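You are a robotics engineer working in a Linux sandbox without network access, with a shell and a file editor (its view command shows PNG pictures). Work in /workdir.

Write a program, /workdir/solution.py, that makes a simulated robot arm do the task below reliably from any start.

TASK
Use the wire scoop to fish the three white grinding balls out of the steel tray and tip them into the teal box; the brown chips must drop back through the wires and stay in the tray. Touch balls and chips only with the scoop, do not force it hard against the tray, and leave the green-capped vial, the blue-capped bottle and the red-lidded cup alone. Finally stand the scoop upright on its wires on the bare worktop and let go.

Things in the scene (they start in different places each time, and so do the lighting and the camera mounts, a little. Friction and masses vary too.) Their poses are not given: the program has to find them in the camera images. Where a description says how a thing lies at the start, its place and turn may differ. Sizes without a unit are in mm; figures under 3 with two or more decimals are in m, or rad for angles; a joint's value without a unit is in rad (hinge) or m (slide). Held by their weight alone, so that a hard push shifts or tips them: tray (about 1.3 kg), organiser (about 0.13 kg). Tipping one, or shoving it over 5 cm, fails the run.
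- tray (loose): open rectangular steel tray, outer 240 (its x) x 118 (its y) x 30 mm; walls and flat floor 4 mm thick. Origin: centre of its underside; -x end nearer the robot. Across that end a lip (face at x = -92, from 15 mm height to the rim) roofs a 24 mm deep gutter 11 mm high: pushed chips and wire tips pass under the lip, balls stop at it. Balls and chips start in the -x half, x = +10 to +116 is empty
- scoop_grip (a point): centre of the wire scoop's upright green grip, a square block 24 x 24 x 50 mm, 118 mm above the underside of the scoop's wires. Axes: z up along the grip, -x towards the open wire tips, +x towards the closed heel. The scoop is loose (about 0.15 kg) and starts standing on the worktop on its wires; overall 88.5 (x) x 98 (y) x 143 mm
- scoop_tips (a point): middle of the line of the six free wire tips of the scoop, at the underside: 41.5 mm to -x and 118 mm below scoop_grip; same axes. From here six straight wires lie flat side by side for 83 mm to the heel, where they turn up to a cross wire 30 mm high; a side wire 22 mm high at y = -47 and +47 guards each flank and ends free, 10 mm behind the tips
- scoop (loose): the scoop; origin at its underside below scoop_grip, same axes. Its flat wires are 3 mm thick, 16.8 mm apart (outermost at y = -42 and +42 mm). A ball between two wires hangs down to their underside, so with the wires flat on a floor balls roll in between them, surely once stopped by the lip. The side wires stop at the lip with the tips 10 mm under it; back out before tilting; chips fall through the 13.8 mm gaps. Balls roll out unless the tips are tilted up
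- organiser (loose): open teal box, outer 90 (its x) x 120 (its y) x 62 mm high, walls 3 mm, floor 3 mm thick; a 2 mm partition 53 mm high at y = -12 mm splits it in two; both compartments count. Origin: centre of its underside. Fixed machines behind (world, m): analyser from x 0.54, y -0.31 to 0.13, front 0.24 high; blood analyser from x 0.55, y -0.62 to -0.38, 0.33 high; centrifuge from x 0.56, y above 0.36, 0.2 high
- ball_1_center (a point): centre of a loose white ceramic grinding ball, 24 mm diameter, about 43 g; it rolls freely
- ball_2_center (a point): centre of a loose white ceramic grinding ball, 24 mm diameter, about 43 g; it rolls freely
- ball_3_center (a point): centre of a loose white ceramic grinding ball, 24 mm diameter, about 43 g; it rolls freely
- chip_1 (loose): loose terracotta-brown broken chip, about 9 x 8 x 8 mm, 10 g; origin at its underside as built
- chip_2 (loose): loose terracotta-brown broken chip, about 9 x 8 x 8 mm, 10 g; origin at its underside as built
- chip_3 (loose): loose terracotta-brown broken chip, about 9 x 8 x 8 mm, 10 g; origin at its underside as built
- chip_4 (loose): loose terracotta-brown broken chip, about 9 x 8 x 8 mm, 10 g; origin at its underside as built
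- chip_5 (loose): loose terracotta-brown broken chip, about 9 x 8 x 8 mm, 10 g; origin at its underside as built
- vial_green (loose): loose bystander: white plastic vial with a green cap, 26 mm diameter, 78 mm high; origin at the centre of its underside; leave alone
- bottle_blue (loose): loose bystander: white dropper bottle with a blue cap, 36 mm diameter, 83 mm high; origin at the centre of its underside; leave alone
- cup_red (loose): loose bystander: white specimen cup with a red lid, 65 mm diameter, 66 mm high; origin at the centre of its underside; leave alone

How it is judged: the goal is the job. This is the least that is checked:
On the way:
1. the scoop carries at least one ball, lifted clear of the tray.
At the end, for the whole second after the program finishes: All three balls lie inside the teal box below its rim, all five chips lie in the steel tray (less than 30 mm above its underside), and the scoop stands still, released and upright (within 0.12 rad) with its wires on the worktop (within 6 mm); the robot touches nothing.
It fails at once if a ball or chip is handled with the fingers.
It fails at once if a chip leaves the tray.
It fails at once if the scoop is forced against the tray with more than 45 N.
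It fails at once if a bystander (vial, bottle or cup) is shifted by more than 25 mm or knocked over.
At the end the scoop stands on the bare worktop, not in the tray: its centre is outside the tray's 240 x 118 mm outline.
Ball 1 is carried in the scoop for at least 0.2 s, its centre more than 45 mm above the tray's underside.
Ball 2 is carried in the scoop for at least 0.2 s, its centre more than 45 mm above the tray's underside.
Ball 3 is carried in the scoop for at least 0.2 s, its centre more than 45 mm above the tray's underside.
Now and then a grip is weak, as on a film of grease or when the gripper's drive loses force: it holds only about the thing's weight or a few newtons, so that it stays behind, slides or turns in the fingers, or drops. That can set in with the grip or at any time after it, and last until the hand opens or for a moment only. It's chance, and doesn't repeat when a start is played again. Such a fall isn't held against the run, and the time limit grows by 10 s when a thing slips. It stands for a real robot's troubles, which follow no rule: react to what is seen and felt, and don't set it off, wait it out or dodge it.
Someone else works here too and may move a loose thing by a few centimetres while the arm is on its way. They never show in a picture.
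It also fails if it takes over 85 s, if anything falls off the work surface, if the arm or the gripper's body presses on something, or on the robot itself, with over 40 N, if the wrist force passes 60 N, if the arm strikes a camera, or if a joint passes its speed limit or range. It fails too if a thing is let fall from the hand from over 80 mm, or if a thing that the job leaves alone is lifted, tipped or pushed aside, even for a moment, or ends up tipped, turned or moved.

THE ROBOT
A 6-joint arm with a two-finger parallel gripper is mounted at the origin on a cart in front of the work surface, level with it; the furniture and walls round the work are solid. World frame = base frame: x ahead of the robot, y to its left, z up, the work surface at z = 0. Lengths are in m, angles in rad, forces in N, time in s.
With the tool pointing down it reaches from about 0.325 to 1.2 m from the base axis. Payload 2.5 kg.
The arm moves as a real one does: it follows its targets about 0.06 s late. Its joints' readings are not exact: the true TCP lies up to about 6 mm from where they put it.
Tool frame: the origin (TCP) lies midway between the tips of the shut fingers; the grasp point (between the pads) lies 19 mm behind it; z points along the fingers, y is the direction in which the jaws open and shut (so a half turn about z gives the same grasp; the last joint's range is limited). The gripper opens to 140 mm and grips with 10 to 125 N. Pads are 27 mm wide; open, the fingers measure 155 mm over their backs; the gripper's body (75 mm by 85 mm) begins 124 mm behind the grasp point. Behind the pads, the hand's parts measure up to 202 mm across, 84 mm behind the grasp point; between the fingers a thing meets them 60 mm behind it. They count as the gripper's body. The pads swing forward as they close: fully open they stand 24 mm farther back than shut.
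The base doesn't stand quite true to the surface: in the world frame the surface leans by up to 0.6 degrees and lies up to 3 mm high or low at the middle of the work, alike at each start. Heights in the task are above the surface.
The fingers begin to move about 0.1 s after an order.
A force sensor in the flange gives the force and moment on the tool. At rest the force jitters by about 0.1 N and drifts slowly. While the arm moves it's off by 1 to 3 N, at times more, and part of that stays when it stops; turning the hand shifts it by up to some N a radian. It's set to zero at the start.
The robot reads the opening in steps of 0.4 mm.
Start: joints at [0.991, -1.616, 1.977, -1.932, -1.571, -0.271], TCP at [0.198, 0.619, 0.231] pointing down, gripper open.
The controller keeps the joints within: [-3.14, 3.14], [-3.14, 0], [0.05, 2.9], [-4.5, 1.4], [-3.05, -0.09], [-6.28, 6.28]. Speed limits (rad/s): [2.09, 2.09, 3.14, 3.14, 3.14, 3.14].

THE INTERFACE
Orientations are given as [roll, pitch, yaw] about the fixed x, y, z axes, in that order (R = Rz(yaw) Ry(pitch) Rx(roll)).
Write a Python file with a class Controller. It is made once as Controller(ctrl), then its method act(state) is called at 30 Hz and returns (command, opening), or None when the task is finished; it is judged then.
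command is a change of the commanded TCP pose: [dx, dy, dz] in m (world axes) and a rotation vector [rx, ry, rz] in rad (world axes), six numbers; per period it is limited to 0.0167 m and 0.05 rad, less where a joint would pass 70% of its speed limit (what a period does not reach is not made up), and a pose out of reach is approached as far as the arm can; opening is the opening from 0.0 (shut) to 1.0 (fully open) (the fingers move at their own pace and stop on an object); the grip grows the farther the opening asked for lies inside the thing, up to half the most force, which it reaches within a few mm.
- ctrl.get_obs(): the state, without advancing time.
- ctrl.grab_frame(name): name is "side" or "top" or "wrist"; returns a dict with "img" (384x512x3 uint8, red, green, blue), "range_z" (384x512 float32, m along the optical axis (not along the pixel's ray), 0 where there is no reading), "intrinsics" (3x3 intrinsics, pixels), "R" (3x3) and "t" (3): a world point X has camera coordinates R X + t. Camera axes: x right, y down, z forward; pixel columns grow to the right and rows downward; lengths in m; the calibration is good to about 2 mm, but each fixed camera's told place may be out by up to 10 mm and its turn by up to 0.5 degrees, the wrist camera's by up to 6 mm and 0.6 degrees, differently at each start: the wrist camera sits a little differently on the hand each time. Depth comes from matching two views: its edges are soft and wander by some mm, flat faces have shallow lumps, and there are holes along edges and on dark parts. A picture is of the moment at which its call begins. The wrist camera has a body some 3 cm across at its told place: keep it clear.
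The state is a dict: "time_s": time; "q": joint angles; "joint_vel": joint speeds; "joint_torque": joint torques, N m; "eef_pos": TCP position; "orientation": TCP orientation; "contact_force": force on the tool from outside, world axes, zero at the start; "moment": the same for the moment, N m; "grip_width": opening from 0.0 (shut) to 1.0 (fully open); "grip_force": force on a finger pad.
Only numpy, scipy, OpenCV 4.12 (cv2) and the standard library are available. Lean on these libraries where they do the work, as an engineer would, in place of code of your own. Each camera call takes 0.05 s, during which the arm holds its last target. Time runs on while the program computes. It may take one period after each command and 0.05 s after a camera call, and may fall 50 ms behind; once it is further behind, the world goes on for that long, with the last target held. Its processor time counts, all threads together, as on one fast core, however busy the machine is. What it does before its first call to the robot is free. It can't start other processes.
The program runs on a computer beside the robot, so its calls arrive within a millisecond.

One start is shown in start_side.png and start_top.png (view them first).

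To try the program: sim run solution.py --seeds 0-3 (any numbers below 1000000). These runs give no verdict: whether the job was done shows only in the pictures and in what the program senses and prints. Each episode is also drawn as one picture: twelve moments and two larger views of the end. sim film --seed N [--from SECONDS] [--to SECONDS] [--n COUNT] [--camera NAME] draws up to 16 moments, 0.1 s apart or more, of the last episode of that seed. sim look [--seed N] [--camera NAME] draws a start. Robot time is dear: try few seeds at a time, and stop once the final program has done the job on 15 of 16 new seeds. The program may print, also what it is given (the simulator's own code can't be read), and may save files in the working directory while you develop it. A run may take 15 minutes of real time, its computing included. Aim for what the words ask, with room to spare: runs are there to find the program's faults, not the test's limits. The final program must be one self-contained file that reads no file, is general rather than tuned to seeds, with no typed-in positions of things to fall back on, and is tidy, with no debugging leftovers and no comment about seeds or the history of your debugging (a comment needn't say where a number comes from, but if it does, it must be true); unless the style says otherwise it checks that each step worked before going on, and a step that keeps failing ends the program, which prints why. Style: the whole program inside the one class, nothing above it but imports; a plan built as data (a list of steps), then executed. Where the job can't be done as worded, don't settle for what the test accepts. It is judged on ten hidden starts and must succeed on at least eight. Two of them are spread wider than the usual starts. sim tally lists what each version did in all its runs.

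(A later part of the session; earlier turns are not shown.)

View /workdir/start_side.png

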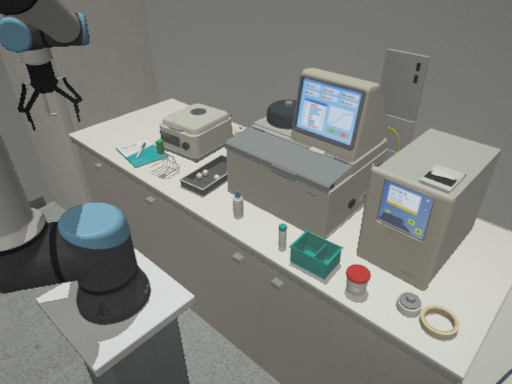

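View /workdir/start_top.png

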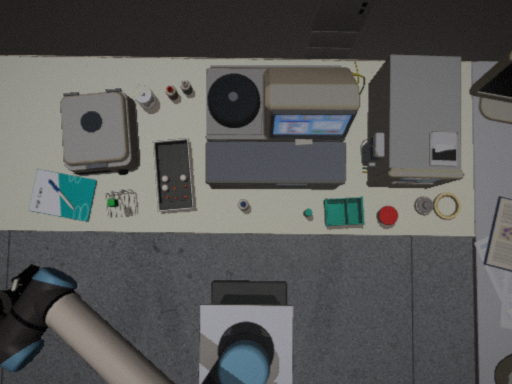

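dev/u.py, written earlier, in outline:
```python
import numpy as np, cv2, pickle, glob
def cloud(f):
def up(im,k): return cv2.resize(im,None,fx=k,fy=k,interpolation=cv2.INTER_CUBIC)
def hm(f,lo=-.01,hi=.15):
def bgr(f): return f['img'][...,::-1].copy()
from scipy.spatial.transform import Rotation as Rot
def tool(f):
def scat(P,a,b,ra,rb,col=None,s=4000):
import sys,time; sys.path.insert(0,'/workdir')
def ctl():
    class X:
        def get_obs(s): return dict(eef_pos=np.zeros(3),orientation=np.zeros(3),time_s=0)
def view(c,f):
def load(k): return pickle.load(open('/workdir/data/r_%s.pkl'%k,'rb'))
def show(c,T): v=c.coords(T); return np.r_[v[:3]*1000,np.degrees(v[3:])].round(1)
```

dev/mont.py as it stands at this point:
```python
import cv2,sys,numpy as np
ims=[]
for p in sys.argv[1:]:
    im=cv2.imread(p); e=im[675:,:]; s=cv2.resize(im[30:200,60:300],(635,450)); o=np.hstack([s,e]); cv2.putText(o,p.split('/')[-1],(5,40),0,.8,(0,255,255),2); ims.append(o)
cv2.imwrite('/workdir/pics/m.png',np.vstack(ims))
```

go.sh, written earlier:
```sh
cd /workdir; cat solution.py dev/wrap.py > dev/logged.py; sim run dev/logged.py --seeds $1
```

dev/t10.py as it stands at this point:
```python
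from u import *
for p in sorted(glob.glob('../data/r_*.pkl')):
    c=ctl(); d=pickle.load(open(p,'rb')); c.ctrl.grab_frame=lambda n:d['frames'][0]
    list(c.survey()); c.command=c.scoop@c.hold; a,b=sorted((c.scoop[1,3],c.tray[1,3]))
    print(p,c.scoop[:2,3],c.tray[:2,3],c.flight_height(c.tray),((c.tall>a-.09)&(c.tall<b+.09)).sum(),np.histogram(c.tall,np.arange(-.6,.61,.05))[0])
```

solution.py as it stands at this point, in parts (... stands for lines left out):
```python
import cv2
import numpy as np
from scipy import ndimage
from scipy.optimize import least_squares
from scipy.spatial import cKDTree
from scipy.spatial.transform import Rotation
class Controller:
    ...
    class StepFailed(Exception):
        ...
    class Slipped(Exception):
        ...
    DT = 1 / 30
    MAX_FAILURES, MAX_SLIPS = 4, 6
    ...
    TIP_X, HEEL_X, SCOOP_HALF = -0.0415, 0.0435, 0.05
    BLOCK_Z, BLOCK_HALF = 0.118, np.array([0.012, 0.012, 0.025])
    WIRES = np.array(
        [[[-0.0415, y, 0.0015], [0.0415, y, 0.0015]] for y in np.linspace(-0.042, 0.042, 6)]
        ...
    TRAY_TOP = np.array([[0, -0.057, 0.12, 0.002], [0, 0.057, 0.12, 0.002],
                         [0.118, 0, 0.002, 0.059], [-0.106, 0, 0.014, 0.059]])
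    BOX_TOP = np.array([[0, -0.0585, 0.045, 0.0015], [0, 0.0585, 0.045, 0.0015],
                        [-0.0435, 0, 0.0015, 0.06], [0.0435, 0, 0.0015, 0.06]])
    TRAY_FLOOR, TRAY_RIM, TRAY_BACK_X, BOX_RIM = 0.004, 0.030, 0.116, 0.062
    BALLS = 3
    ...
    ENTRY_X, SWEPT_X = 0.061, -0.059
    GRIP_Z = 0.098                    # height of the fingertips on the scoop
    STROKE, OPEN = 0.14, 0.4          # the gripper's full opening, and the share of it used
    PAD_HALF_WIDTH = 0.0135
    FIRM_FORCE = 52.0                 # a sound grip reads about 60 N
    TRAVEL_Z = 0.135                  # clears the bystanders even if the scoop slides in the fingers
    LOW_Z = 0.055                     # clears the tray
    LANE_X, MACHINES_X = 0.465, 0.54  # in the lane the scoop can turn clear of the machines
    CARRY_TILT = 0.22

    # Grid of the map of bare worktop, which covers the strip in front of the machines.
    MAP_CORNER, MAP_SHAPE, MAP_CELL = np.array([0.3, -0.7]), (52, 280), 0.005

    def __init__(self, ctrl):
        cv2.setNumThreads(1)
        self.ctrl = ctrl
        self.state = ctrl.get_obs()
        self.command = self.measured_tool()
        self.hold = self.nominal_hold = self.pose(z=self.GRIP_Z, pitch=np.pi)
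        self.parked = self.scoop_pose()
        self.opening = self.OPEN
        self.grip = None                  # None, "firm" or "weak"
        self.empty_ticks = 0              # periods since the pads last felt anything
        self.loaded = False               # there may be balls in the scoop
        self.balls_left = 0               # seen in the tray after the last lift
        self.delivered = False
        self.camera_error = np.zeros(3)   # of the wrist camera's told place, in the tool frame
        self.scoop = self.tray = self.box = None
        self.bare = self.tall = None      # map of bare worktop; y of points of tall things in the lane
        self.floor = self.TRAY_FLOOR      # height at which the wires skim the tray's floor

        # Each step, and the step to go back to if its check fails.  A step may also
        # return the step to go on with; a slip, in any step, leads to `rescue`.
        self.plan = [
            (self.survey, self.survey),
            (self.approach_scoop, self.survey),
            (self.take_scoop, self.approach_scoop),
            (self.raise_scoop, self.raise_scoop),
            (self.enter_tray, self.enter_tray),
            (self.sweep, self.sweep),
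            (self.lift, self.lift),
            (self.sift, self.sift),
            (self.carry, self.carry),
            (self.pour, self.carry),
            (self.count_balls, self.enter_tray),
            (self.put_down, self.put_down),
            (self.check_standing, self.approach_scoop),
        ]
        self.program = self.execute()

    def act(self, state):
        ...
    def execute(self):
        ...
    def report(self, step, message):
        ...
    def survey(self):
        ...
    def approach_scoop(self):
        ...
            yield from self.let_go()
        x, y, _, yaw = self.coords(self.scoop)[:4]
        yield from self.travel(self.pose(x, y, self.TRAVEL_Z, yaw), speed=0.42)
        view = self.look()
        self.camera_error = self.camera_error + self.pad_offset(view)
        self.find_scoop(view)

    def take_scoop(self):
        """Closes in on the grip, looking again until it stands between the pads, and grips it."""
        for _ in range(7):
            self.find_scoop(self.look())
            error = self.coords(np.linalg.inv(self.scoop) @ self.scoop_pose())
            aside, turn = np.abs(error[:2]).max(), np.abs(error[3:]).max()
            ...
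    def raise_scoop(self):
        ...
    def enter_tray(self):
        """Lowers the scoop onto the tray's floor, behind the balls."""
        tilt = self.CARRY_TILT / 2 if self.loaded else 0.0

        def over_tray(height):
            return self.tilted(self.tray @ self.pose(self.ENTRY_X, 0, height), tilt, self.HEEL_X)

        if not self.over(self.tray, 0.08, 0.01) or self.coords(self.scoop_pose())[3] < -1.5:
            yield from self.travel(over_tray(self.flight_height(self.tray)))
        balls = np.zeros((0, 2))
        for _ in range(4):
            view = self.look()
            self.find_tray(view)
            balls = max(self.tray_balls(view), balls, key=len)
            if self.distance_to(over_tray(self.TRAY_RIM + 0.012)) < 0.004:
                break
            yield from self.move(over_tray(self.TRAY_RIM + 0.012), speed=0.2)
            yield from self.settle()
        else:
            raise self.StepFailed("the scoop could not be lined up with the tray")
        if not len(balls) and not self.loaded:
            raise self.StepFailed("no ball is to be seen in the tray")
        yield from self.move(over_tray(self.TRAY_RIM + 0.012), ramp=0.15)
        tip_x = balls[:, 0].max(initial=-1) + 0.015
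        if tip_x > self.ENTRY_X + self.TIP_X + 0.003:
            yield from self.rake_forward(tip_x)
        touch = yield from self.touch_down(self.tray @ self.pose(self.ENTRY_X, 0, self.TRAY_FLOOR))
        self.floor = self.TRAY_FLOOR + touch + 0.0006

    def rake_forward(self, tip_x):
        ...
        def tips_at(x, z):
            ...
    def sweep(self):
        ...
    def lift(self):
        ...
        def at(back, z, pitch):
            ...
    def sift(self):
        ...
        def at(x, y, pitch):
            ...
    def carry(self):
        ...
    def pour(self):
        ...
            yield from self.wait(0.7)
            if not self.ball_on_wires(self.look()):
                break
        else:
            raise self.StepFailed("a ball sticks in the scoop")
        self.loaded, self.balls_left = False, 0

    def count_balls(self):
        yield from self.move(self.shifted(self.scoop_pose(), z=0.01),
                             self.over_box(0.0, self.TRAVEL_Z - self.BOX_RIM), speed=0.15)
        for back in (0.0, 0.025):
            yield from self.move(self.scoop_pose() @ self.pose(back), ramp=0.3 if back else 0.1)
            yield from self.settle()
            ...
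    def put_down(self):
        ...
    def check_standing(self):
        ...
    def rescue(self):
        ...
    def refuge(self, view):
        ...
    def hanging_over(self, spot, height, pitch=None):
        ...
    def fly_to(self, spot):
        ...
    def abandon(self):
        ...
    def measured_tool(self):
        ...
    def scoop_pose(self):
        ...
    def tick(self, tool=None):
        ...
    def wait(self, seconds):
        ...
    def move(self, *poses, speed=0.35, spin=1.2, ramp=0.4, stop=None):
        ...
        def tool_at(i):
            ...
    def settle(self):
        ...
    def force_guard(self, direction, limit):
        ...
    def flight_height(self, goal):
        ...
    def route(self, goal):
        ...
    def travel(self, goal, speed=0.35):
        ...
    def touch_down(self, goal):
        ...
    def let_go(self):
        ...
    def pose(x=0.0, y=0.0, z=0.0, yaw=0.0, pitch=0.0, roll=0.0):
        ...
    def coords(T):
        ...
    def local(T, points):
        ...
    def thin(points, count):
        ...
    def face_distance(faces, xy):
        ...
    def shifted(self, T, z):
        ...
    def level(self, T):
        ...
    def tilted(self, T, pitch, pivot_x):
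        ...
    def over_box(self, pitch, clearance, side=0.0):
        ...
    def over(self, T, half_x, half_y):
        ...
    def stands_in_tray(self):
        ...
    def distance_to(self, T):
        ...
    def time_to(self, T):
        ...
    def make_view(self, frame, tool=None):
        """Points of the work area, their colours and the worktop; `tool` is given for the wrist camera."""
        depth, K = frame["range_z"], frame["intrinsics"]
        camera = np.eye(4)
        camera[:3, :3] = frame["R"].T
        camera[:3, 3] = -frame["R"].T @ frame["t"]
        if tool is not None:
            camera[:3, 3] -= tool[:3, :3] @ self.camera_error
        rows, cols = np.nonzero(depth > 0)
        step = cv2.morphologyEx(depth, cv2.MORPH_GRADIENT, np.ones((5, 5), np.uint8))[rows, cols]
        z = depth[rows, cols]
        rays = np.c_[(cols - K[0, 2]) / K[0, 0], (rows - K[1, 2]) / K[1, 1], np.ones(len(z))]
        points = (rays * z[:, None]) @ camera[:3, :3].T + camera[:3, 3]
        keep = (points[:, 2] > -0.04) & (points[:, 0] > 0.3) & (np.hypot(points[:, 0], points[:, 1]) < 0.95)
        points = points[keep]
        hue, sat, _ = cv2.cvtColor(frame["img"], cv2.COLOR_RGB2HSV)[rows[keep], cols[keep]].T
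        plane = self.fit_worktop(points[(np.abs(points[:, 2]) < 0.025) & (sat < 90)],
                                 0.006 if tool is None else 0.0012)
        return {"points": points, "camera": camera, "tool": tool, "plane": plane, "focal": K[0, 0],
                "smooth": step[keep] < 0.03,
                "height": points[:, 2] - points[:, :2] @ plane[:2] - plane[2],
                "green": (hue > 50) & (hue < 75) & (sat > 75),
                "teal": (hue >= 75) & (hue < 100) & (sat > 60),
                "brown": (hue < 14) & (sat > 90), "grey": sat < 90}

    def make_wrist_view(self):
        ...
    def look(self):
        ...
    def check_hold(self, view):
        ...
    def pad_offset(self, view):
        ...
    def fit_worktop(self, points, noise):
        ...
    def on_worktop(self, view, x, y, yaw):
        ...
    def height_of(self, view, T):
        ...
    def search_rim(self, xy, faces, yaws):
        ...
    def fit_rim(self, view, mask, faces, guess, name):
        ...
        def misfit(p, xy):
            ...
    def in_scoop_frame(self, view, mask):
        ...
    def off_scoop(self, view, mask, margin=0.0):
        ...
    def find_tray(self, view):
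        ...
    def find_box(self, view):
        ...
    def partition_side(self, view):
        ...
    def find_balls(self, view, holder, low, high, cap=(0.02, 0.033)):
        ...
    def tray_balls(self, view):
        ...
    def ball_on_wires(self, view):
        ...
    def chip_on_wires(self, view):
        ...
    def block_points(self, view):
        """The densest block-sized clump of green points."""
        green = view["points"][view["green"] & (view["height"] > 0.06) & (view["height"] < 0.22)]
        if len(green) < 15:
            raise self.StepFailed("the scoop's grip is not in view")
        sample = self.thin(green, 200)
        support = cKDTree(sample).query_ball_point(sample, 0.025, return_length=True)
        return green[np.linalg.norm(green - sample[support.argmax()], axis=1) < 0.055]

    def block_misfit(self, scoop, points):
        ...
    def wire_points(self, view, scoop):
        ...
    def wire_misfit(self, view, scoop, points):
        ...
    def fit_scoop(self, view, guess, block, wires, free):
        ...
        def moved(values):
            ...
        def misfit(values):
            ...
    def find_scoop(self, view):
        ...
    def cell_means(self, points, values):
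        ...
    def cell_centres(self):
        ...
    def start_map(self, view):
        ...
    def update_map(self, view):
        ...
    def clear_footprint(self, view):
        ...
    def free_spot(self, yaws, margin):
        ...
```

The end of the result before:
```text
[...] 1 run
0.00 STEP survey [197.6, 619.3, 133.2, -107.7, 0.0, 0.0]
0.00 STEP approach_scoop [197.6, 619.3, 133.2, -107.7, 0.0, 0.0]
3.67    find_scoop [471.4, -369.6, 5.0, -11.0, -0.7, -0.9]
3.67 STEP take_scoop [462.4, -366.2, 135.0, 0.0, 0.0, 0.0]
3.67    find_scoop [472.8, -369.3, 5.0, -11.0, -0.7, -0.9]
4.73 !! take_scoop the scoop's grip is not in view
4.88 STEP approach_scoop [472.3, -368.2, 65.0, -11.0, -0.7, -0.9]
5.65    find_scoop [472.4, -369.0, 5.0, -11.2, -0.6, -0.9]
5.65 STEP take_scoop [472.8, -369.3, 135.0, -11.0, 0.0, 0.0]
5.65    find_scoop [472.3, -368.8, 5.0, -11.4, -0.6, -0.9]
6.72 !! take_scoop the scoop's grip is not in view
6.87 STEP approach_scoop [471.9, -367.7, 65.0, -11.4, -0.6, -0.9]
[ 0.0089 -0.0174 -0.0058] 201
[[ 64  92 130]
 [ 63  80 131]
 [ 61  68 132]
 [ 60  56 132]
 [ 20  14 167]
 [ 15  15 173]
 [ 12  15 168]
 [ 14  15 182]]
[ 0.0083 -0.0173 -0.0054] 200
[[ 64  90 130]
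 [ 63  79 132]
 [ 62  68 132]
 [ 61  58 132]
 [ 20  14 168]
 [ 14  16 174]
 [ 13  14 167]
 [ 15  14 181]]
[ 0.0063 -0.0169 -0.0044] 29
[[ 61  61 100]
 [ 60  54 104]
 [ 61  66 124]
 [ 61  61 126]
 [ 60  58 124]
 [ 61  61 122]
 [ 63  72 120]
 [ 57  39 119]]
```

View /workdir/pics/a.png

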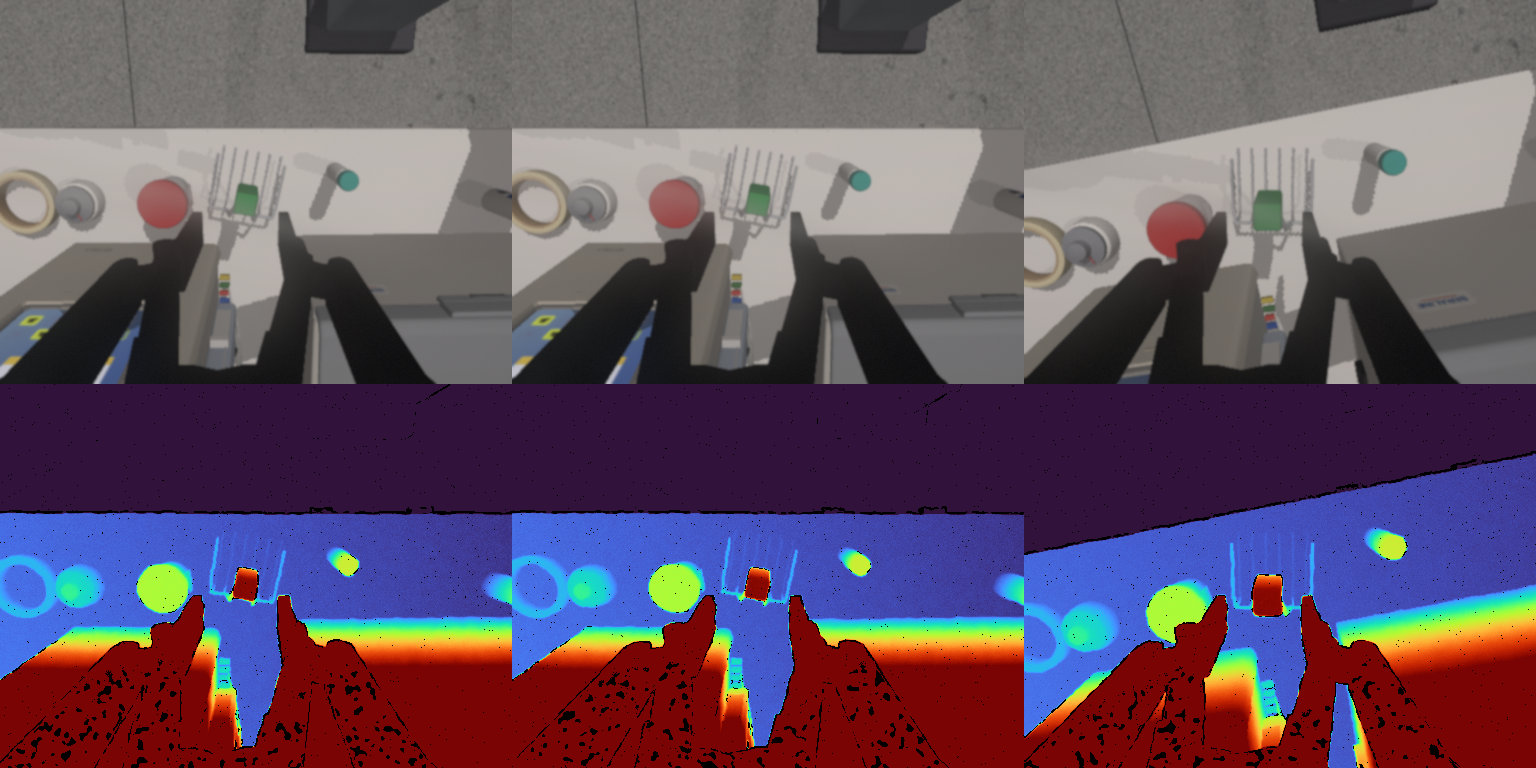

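```bash
cd /workdir; python3 - <<'E'
s=open('solution.py').read()
def rep(a,b):
    global s
    assert s.count(a)==1,a
    s=s.replace(a,b)
rep('''        hue, sat, _ = cv2.cvtColor(frame["img"], cv2.COLOR_RGB2HSV)[rows[keep], cols[keep]].T
''','''        hue, sat, value = cv2.cvtColor(frame["img"], cv2.COLOR_RGB2HSV)[rows[keep], cols[keep]].T
        # Haze on a lens washes colours out, so the colour classes are wide and height tells them apart.
        tinted = (sat > 22) & (sat / 255 * value > 9)
''')
rep('''"green": (hue > 50) & (hue < 75) & (sat > 75),
                "teal": (hue >= 75) & (hue < 100) & (sat > 60),
                "brown": (hue < 14) & (sat > 90), "grey": sat < 90}''','''"green": tinted & (hue > 40) & (hue < 80), "teal": tinted & (hue > 58) & (hue < 102),
                "brown": (hue < 13) & (sat > 60), "grey": sat < 90}''')
rep('(view["height"] > 0.06) & (view["height"] < 0.22)','(view["height"] > 0.086) & (view["height"] < 0.2)')
open('solution.py','w').write(s)
E
cd dev; cat > t12.py <<'E'
from u import *
c=ctl()
for p in sorted(glob.glob('../data/r_*.pkl')+glob.glob('../old/r_*.pkl')):
    d=pickle.load(open(p,'rb'))
    for a in (0,.72):
        out=dict(top=[],take=[],hold=[],box=[],n=[],chip=[],err=[])
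        for i,f in enumerate(d['frames']):
            f=dict(f); step=f.get('step'); 
            if step is None: continue
            if f['cam']=='wrist' or a: f['img']=((1-a*(1 if f['cam']=='wrist' else .8))*f['img']+a*(1 if f['cam']=='wrist' else .8)*cv2.GaussianBlur(f['img'],(0,0),50)).astype(np.uint8)
            try:
                if step=='survey':
                    if i: continue
                    c.scoop=None; c.ctrl.grab_frame=lambda n:f; list(c.survey()); out['top']=np.r_[c.scoop[:2,3],c.tray[:2,3],c.box[:2,3]].round(3).tolist(); continue
                v=view(c,f)
                if step in('take_scoop','approach_scoop') and i<6: c.find_scoop(v); out['take'].append(show(c,c.scoop)[[0,1,3]].tolist())
                if f['grip']=='firm' and step not in('take_scoop','rescue'):
                    c.grip='weak'; c.check_hold(v); out['hold'].append(np.abs(show(c,np.linalg.inv(f['hold'])@c.hold))[[0,2,4]]); c.hold=f['hold']
                if step in('pour','count_balls'):
                    c.find_box(v)
                    if step=='count_balls': out['box']=show(c,c.box)[[0,1,3]].tolist(); out['n'].append(len(c.find_balls(v,c.box,[-.04,-.055],[.04,.055])))
                if step=='sift': out['chip'].append(bool(c.chip_on_wires(v)))
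            except Exception as e: out['err'].append((i,step,str(e)))
        if out['top']: print(p[-10:-4],a,out['top'],out['take'][1:4:2],np.max(out['hold'],0) if out['hold'] else '',out['box'],out['n'],out['chip'],out['err'])
E
python3 t12.py
```

```text
130589 0 [0.468, -0.404, 0.572, 0.25, 0.519, 0.452] [[467.4, -410.5, -11.3], [483.6, -419.6, -10.9]] [0.1 0.1 0.1] [] [] [] []
130589 0.72 [0.468, -0.404, 0.572, 0.25, 0.52, 0.452] [[467.4, -410.7, -11.2], [483.6, -419.4, -11.0]] [0.2 0.1 0.1] [] [] [] []
191517 0 [0.454, -0.255, 0.565, 0.243, 0.484, 0.448] [[456.4, -266.8, -5.4], [455.4, -265.1, -4.7]] [1.7 0.1 0.8] [478.6, 451.4, -2.9] [3] [False] []
191517 0.72 [0.454, -0.257, 0.565, 0.243, 0.484, 0.448] [[456.5, -266.7, -5.6], [455.5, -265.0, -4.5]] [1.9 0.1 0.9] [478.5, 451.4, -2.9] [3] [False] []
197400 0 [0.478, 0.409, 0.536, 0.254, 0.46, -0.337] [[490.2, 400.3, -14.9], [489.2, 400.4, -14.3]] [3.4 0.2 1.5] [472.9, -348.0, 6.2] [3] [False] []
197400 0.72 [0.479, 0.409, 0.536, 0.254, 0.46, -0.337] [[490.0, 400.4, -14.8], [489.1, 400.6, -13.8]] [3.7 0.2 1.6] [472.9, -348.1, 6.1] [3] [False] []
204757 0 [0.476, 0.453, 0.562, 0.267, 0.455, -0.277] [[483.3, 454.4, -2.4], [482.1, 454.7, -2.6]] [0.8 0.  0.4] [] [] [] []
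204757 0.72 [0.475, 0.455, 0.562, 0.267, 0.455, -0.278] [[483.7, 454.4, -2.5], [482.4, 454.7, -2.6]] [0.3 0.1 0.2] [] [] [] []
232173 0 [0.472, 0.458, 0.666, 0.226, 0.472, -0.378] [[474.1, 464.3, -18.3], [473.3, 464.2, -18.0]] [1.3 0.1 0.6] [487.3, -381.1, -3.9] [3] [False] []
232173 0.72 [0.473, 0.458, 0.666, 0.226, 0.472, -0.378] [[474.0, 464.1, -18.3], [473.3, 464.2, -18.0]] [1.4 0.1 0.6] [487.3, -381.1, -3.9] [3] [False] []
293610 0 [0.485, 0.385, 0.643, 0.262, 0.46, -0.297] [[487.8, 397.7, -17.5], [495.7, 410.3, -16.5]] [1.  0.2 0.4] [467.4, -298.1, -1.8] [3] [False] []
293610 0.72 [0.485, 0.385, 0.643, 0.262, 0.46, -0.297] [[487.8, 397.7, -17.5], [495.6, 410.4, -16.4]] [1.  0.2 0.5] [467.2, -298.1, -1.7] [3] [False] []
309740 0 [0.458, -0.283, 0.58, 0.243, 0.468, 0.41] [[453.3, -256.5, -0.1], [452.4, -255.7, 1.1]] [2.2 0.2 1. ] [470.5, 423.4, 5.7] [3] [False] []
309740 0.72 [0.459, -0.284, 0.58, 0.243, 0.464, 0.407] [[453.3, -256.5, -0.1], [452.4, -255.6, 1.1]] [2.3 0.1 1.1] [470.5, 423.4, 5.8] [3] [False] []
489108 0 [0.515, 0.427, 0.615, 0.272, 0.482, -0.279] [[515.2, 431.2, 13.2], [514.2, 431.0, 13.4]] [1.5 0.2 0.6] [480.0, -279.9, 5.3] [3] [False] []
489108 0.72 [0.514, 0.426, 0.615, 0.272, 0.482, -0.279] [[515.5, 431.2, 13.5], [514.1, 431.0, 13.3]] [1.5 0.2 0.6] [479.9, -280.0, 5.4] [3] [False] []
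581938 0 [0.458, 0.46, 0.655, 0.26, 0.474, -0.353] [[462.7, 471.6, -17.7], [461.6, 471.5, -17.7]] [2.8 0.1 1.2] [478.9, -346.8, 9.3] [3] [False, False] []
581938 0.72 [0.458, 0.462, 0.655, 0.26, 0.474, -0.353] [[462.7, 471.5, -17.7], [461.6, 471.5, -17.8]] [3.  0.1 1.4] [478.8, -346.8, 9.3] [3] [False, False] []
690095 0 [0.462, -0.366, 0.544, 0.198, 0.484, 0.379] [[472.4, -369.1, -11.0], [472.3, -369.0, -11.2]]  [] [] [] []
690095 0.72 [0.462, -0.367, 0.544, 0.198, 0.484, 0.38] [[472.8, -369.3, -11.0], [472.5, -369.0, -11.2]]  [] [] [] []
```

```bash
cd /workdir; bash dev/go.sh 106; grep -A30 'STEP enter_tray' data/r_690095.txt | head -24; cd dev; python3 - <<'E'
from u import *
d=load('690095'); c=ctl()
cv2.imwrite('../pics/b.png',plot(d,8,24,''))
for f in d['frames']:
    if f['step'] in('enter_tray','sweep','sift'):
        v=view(c,f); P=v['points']; p=c.local(v['tool'],P)
        m=v['smooth']&(P[:,0]>.56)&(P[:,1]<.14)&(P[:,1]>.05)&(P[:,2]>.1)&(P[:,2]<.25)&(abs(p[:,0])>.04)
        h=v['smooth']&(abs(p[:,0])<.03)&(abs(p[:,1])<.066)&(p[:,2]<-.03)&(P[:,2]<.245)
        print(f['step'],f['st']['eef_pos'],'analyser y',np.percentile(P[m,1],[50,99]) if m.any() else None,'hand y',np.percentile(P[h,1],[.5,99.5]))
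E
cd ..; sim film --seed 106 --from 11 --to 19 --n 8 --camera top
```

View /workdir/pics/b.png

```text
seed 106: ran (37.78 s)
  peaks (forces smoothed over 0.04 s; joint_speed as a share of its limit): {'wrist_N': 5.58, 'joint_speed': 0.55}
  printed:
    36.4 s: done
    bystander shift px [None, 0.3, 0.1]
    log 690095
seed 106 drawn, picture: /workdir/pics/film_45_106.png
1 run
6.95 STEP enter_tray [471.7, -368.1, 19.8, -10.9, -0.5, -0.8]
9.97    find_tray [544.4, 201.5, 1.3, 4.4, -0.5, -0.6] [61.3, -4.9, 133.2, 0.2, 0.5, 0.6]
9.97    find_balls [[-0.077, 0.031], [-0.044, -0.036], [-0.039, -0.002]]
11.05    find_tray [544.4, 202.3, 1.3, 4.5, -0.4, -0.6] [61.0, -0.9, 42.0, -0.1, -0.0, 0.0]
11.05    find_balls [[-0.077, 0.031], [-0.044, -0.035], [-0.039, -0.002]]
12.57 STEP sweep [605.1, 207.2, 6.6, 4.5, -0.4, -0.6]
14.07    find_tray [544.1, 202.4, 1.5, 4.7, -0.5, -0.6] [0.2, -0.1, 4.7, -0.2, 0.0, 0.0]
14.07    find_balls [[-0.078, 0.03], [-0.058, 0.001], [-0.052, -0.03]]
15.15    find_tray [544.0, 202.0, 1.7, 4.7, -0.5, -0.6] [-32.9, 0.7, 4.6, -0.0, -0.0, 0.0]
15.15    find_balls [[-0.078, 0.034], [-0.076, -0.032], [-0.076, 0.001]]
16.57    find_tray [543.5, 202.0, 1.8, 4.8, -0.4, -0.6] [-58.5, 1.1, 4.7, -0.1, -0.0, -0.0]
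16.57    find_balls [[-0.08, -0.031], [-0.08, 0.002], [-0.079, 0.034]]
16.57 STEP lift [485.1, 198.2, 6.0, 4.7, -0.5, -0.6]
18.88 STEP sift [523.8, 201.7, 30.9, 4.7, 12.2, -0.6]
20.02    find_balls []
20.02 STEP carry [564.1, 204.2, 47.4, 4.7, 12.2, -0.6]
23.90 STEP pour [431.8, 369.5, 133.1, -169.7, 12.6, -0.0]
23.90    find_box [483.0, 388.2, 1.0, 6.0, -0.4, 0.4]
24.82    find_box [483.1, 387.5, 0.9, 6.5, -0.5, 0.4]
27.97    find_balls []
27.97 STEP count_balls [429.9, 377.3, 73.6, -173.4, -7.0, -0.4]
29.12    find_box [486.5, 389.3, 0.7, 6.1, -0.5, 0.3]
29.12    find_balls [[0.029, 0.003], [0.03, -0.036], [0.03, 0.043]]
29.12 STEP put_down [429.0, 380.3, 135.5, -173.5, 0.5, -0.4]
picture: /workdir/pics/part_5_106.png
Traceback (most recent call last):
  File "<stdin>", line 9, in <module>
IndexError: index -1 is out of bounds for axis 0 with size 0
```

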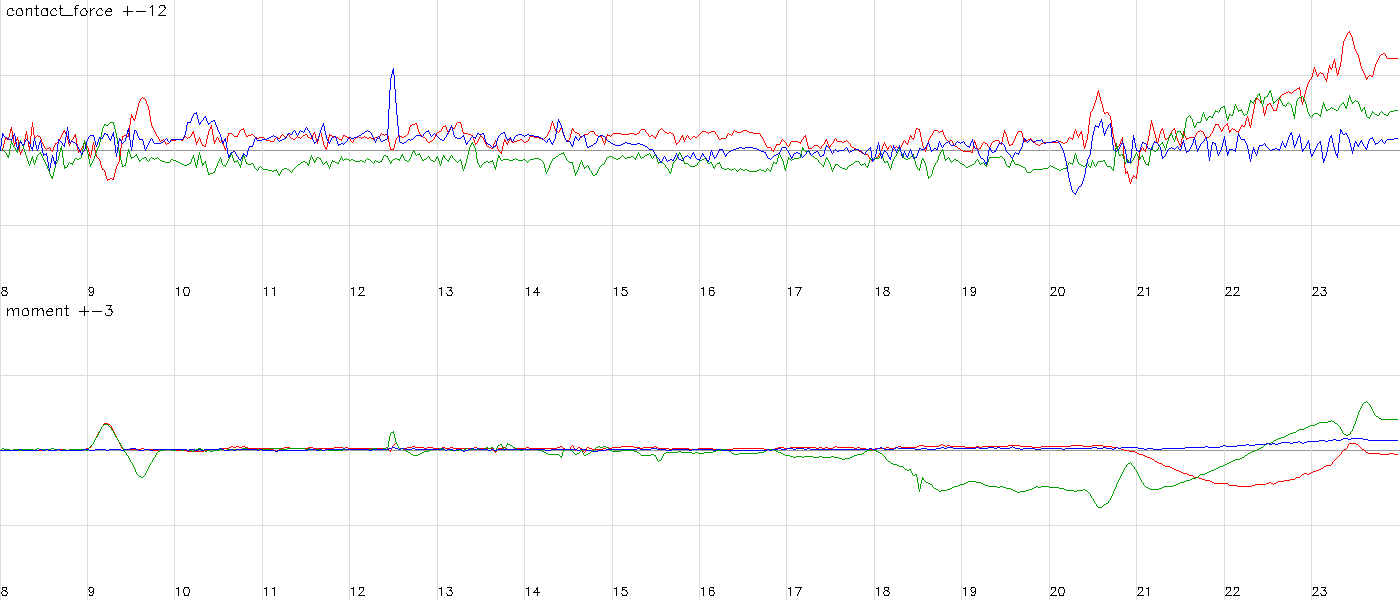

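```bash
cd /workdir; python3 - <<'E'
s=open('solution.py').read()
def rep(a,b):
    global s
    assert s.count(a)==1,a
    s=s.replace(a,b)
rep('''            yield from self.travel(over_tray(self.flight_height(self.tray)))
''','''            goal = over_tray(self.flight_height(self.tray))
            # Until the tray has been seen from close by, the hand keeps well inside the machines' gap.
            if self.GAP_Y[0] < goal[1, 3] < self.GAP_Y[1]:
                goal[1, 3] = np.clip(goal[1, 3], self.GAP_Y[0] + 0.085, self.GAP_Y[1] - 0.085)
            yield from self.travel(goal)
''')
rep('''    CARRY_TILT = 0.22
''','''    GAP_Y = 0.13, 0.36                # between the analyser and the centrifuge
    CARRY_TILT = 0.22
''')
open('solution.py','w').write(s)
E
awk 'length>115' solution.py; python3 -m pyflakes solution.py 2>&1 | head -3; sim run solution.py --seeds 200-207; cd dev; F=$(ls -t ../pics/film_* | head -8|sort); python3 mont.py $(echo "$F"|head -4); cp ../pics/m.png ../pics/m1.png;  python3 mont.py $(echo "$F"|tail -4)
```

View /workdir/pics/m1.png

View /workdir/pics/m.png

```text
        return len(self.find_balls(view, view["tool"] @ self.hold, [-0.055, -0.044], [0.04, 0.044], (0.014, 0.029))) > 0
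seed 200: ran (35.98 s)
  peaks (forces smoothed over 0.04 s; joint_speed as a share of its limit): {'wrist_N': 5.28, 'joint_speed': 0.44}
  printed:
    34.6 s: done
seed 201: ran (38.92 s)
  peaks (forces smoothed over 0.04 s; joint_speed as a share of its limit): {'wrist_N': 5.59, 'joint_speed': 0.55}
  printed:
    37.6 s: done
seed 202: ran (36.65 s)
  peaks (forces smoothed over 0.04 s; joint_speed as a share of its limit): {'wrist_N': 5.12, 'joint_speed': 0.43}
  printed:
    35.3 s: done
seed 203: ran (42.28 s)
  peaks (forces smoothed over 0.04 s; joint_speed as a share of its limit): {'wrist_N': 4.88, 'joint_speed': 0.43}; upsets: ['scoop was moved 23 mm at 3.5 s']
  printed:
    6.9 s, raise_scoop: the grip has gone weak
    40.9 s: done
seed 204: ran (41.54 s, 0.06 s of it while the program computed)
  peaks (forces smoothed over 0.04 s; joint_speed as a share of its limit): {'wrist_N': 4.95, 'joint_speed': 0.54}
  printed:
    6.5 s, take_scoop: the grip has gone weak
    7.7 s, take_scoop: the grip has gone weak
    40.2 s: done
seed 205: ran (40.52 s)
  peaks (forces smoothed over 0.04 s; joint_speed as a share of its limit): {'wrist_N': 6.22, 'joint_speed': 0.44}; upsets: ['scoop was moved 21 mm at 3.3 s']
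  printed:
    7.4 s, enter_tray: the grip has gone weak
    39.2 s: done
seed 206: ran (41.1 s)
  peaks (forces smoothed over 0.04 s; joint_speed as a share of its limit): {'wrist_N': 5.29, 'joint_speed': 0.43}; upsets: ['scoop was moved 22 mm at 3.5 s']
  printed:
    7.2 s, enter_tray: the grip has gone weak
    10.0 s, take_scoop: the grip has gone weak
    39.8 s: done
seed 207: ran (36.85 s)
  peaks (forces smoothed over 0.04 s; joint_speed as a share of its limit): {'wrist_N': 5.34, 'joint_speed': 0.43}; upsets: ['scoop was moved 16 mm at 0.9 s']
  printed:
    35.5 s: done
seed 200 drawn, picture: /workdir/pics/film_53_200.png
seed 201 drawn, picture: /workdir/pics/film_53_201.png
seed 202 drawn, picture: /workdir/pics/film_53_202.png
seed 203 drawn, picture: /workdir/pics/film_53_203.png
seed 204 drawn, picture: /workdir/pics/film_53_204.png
seed 205 drawn, picture: /workdir/pics/film_53_205.png
seed 206 drawn, picture: /workdir/pics/film_53_206.png
seed 207 drawn, picture: /workdir/pics/film_53_207.png
8 run
```

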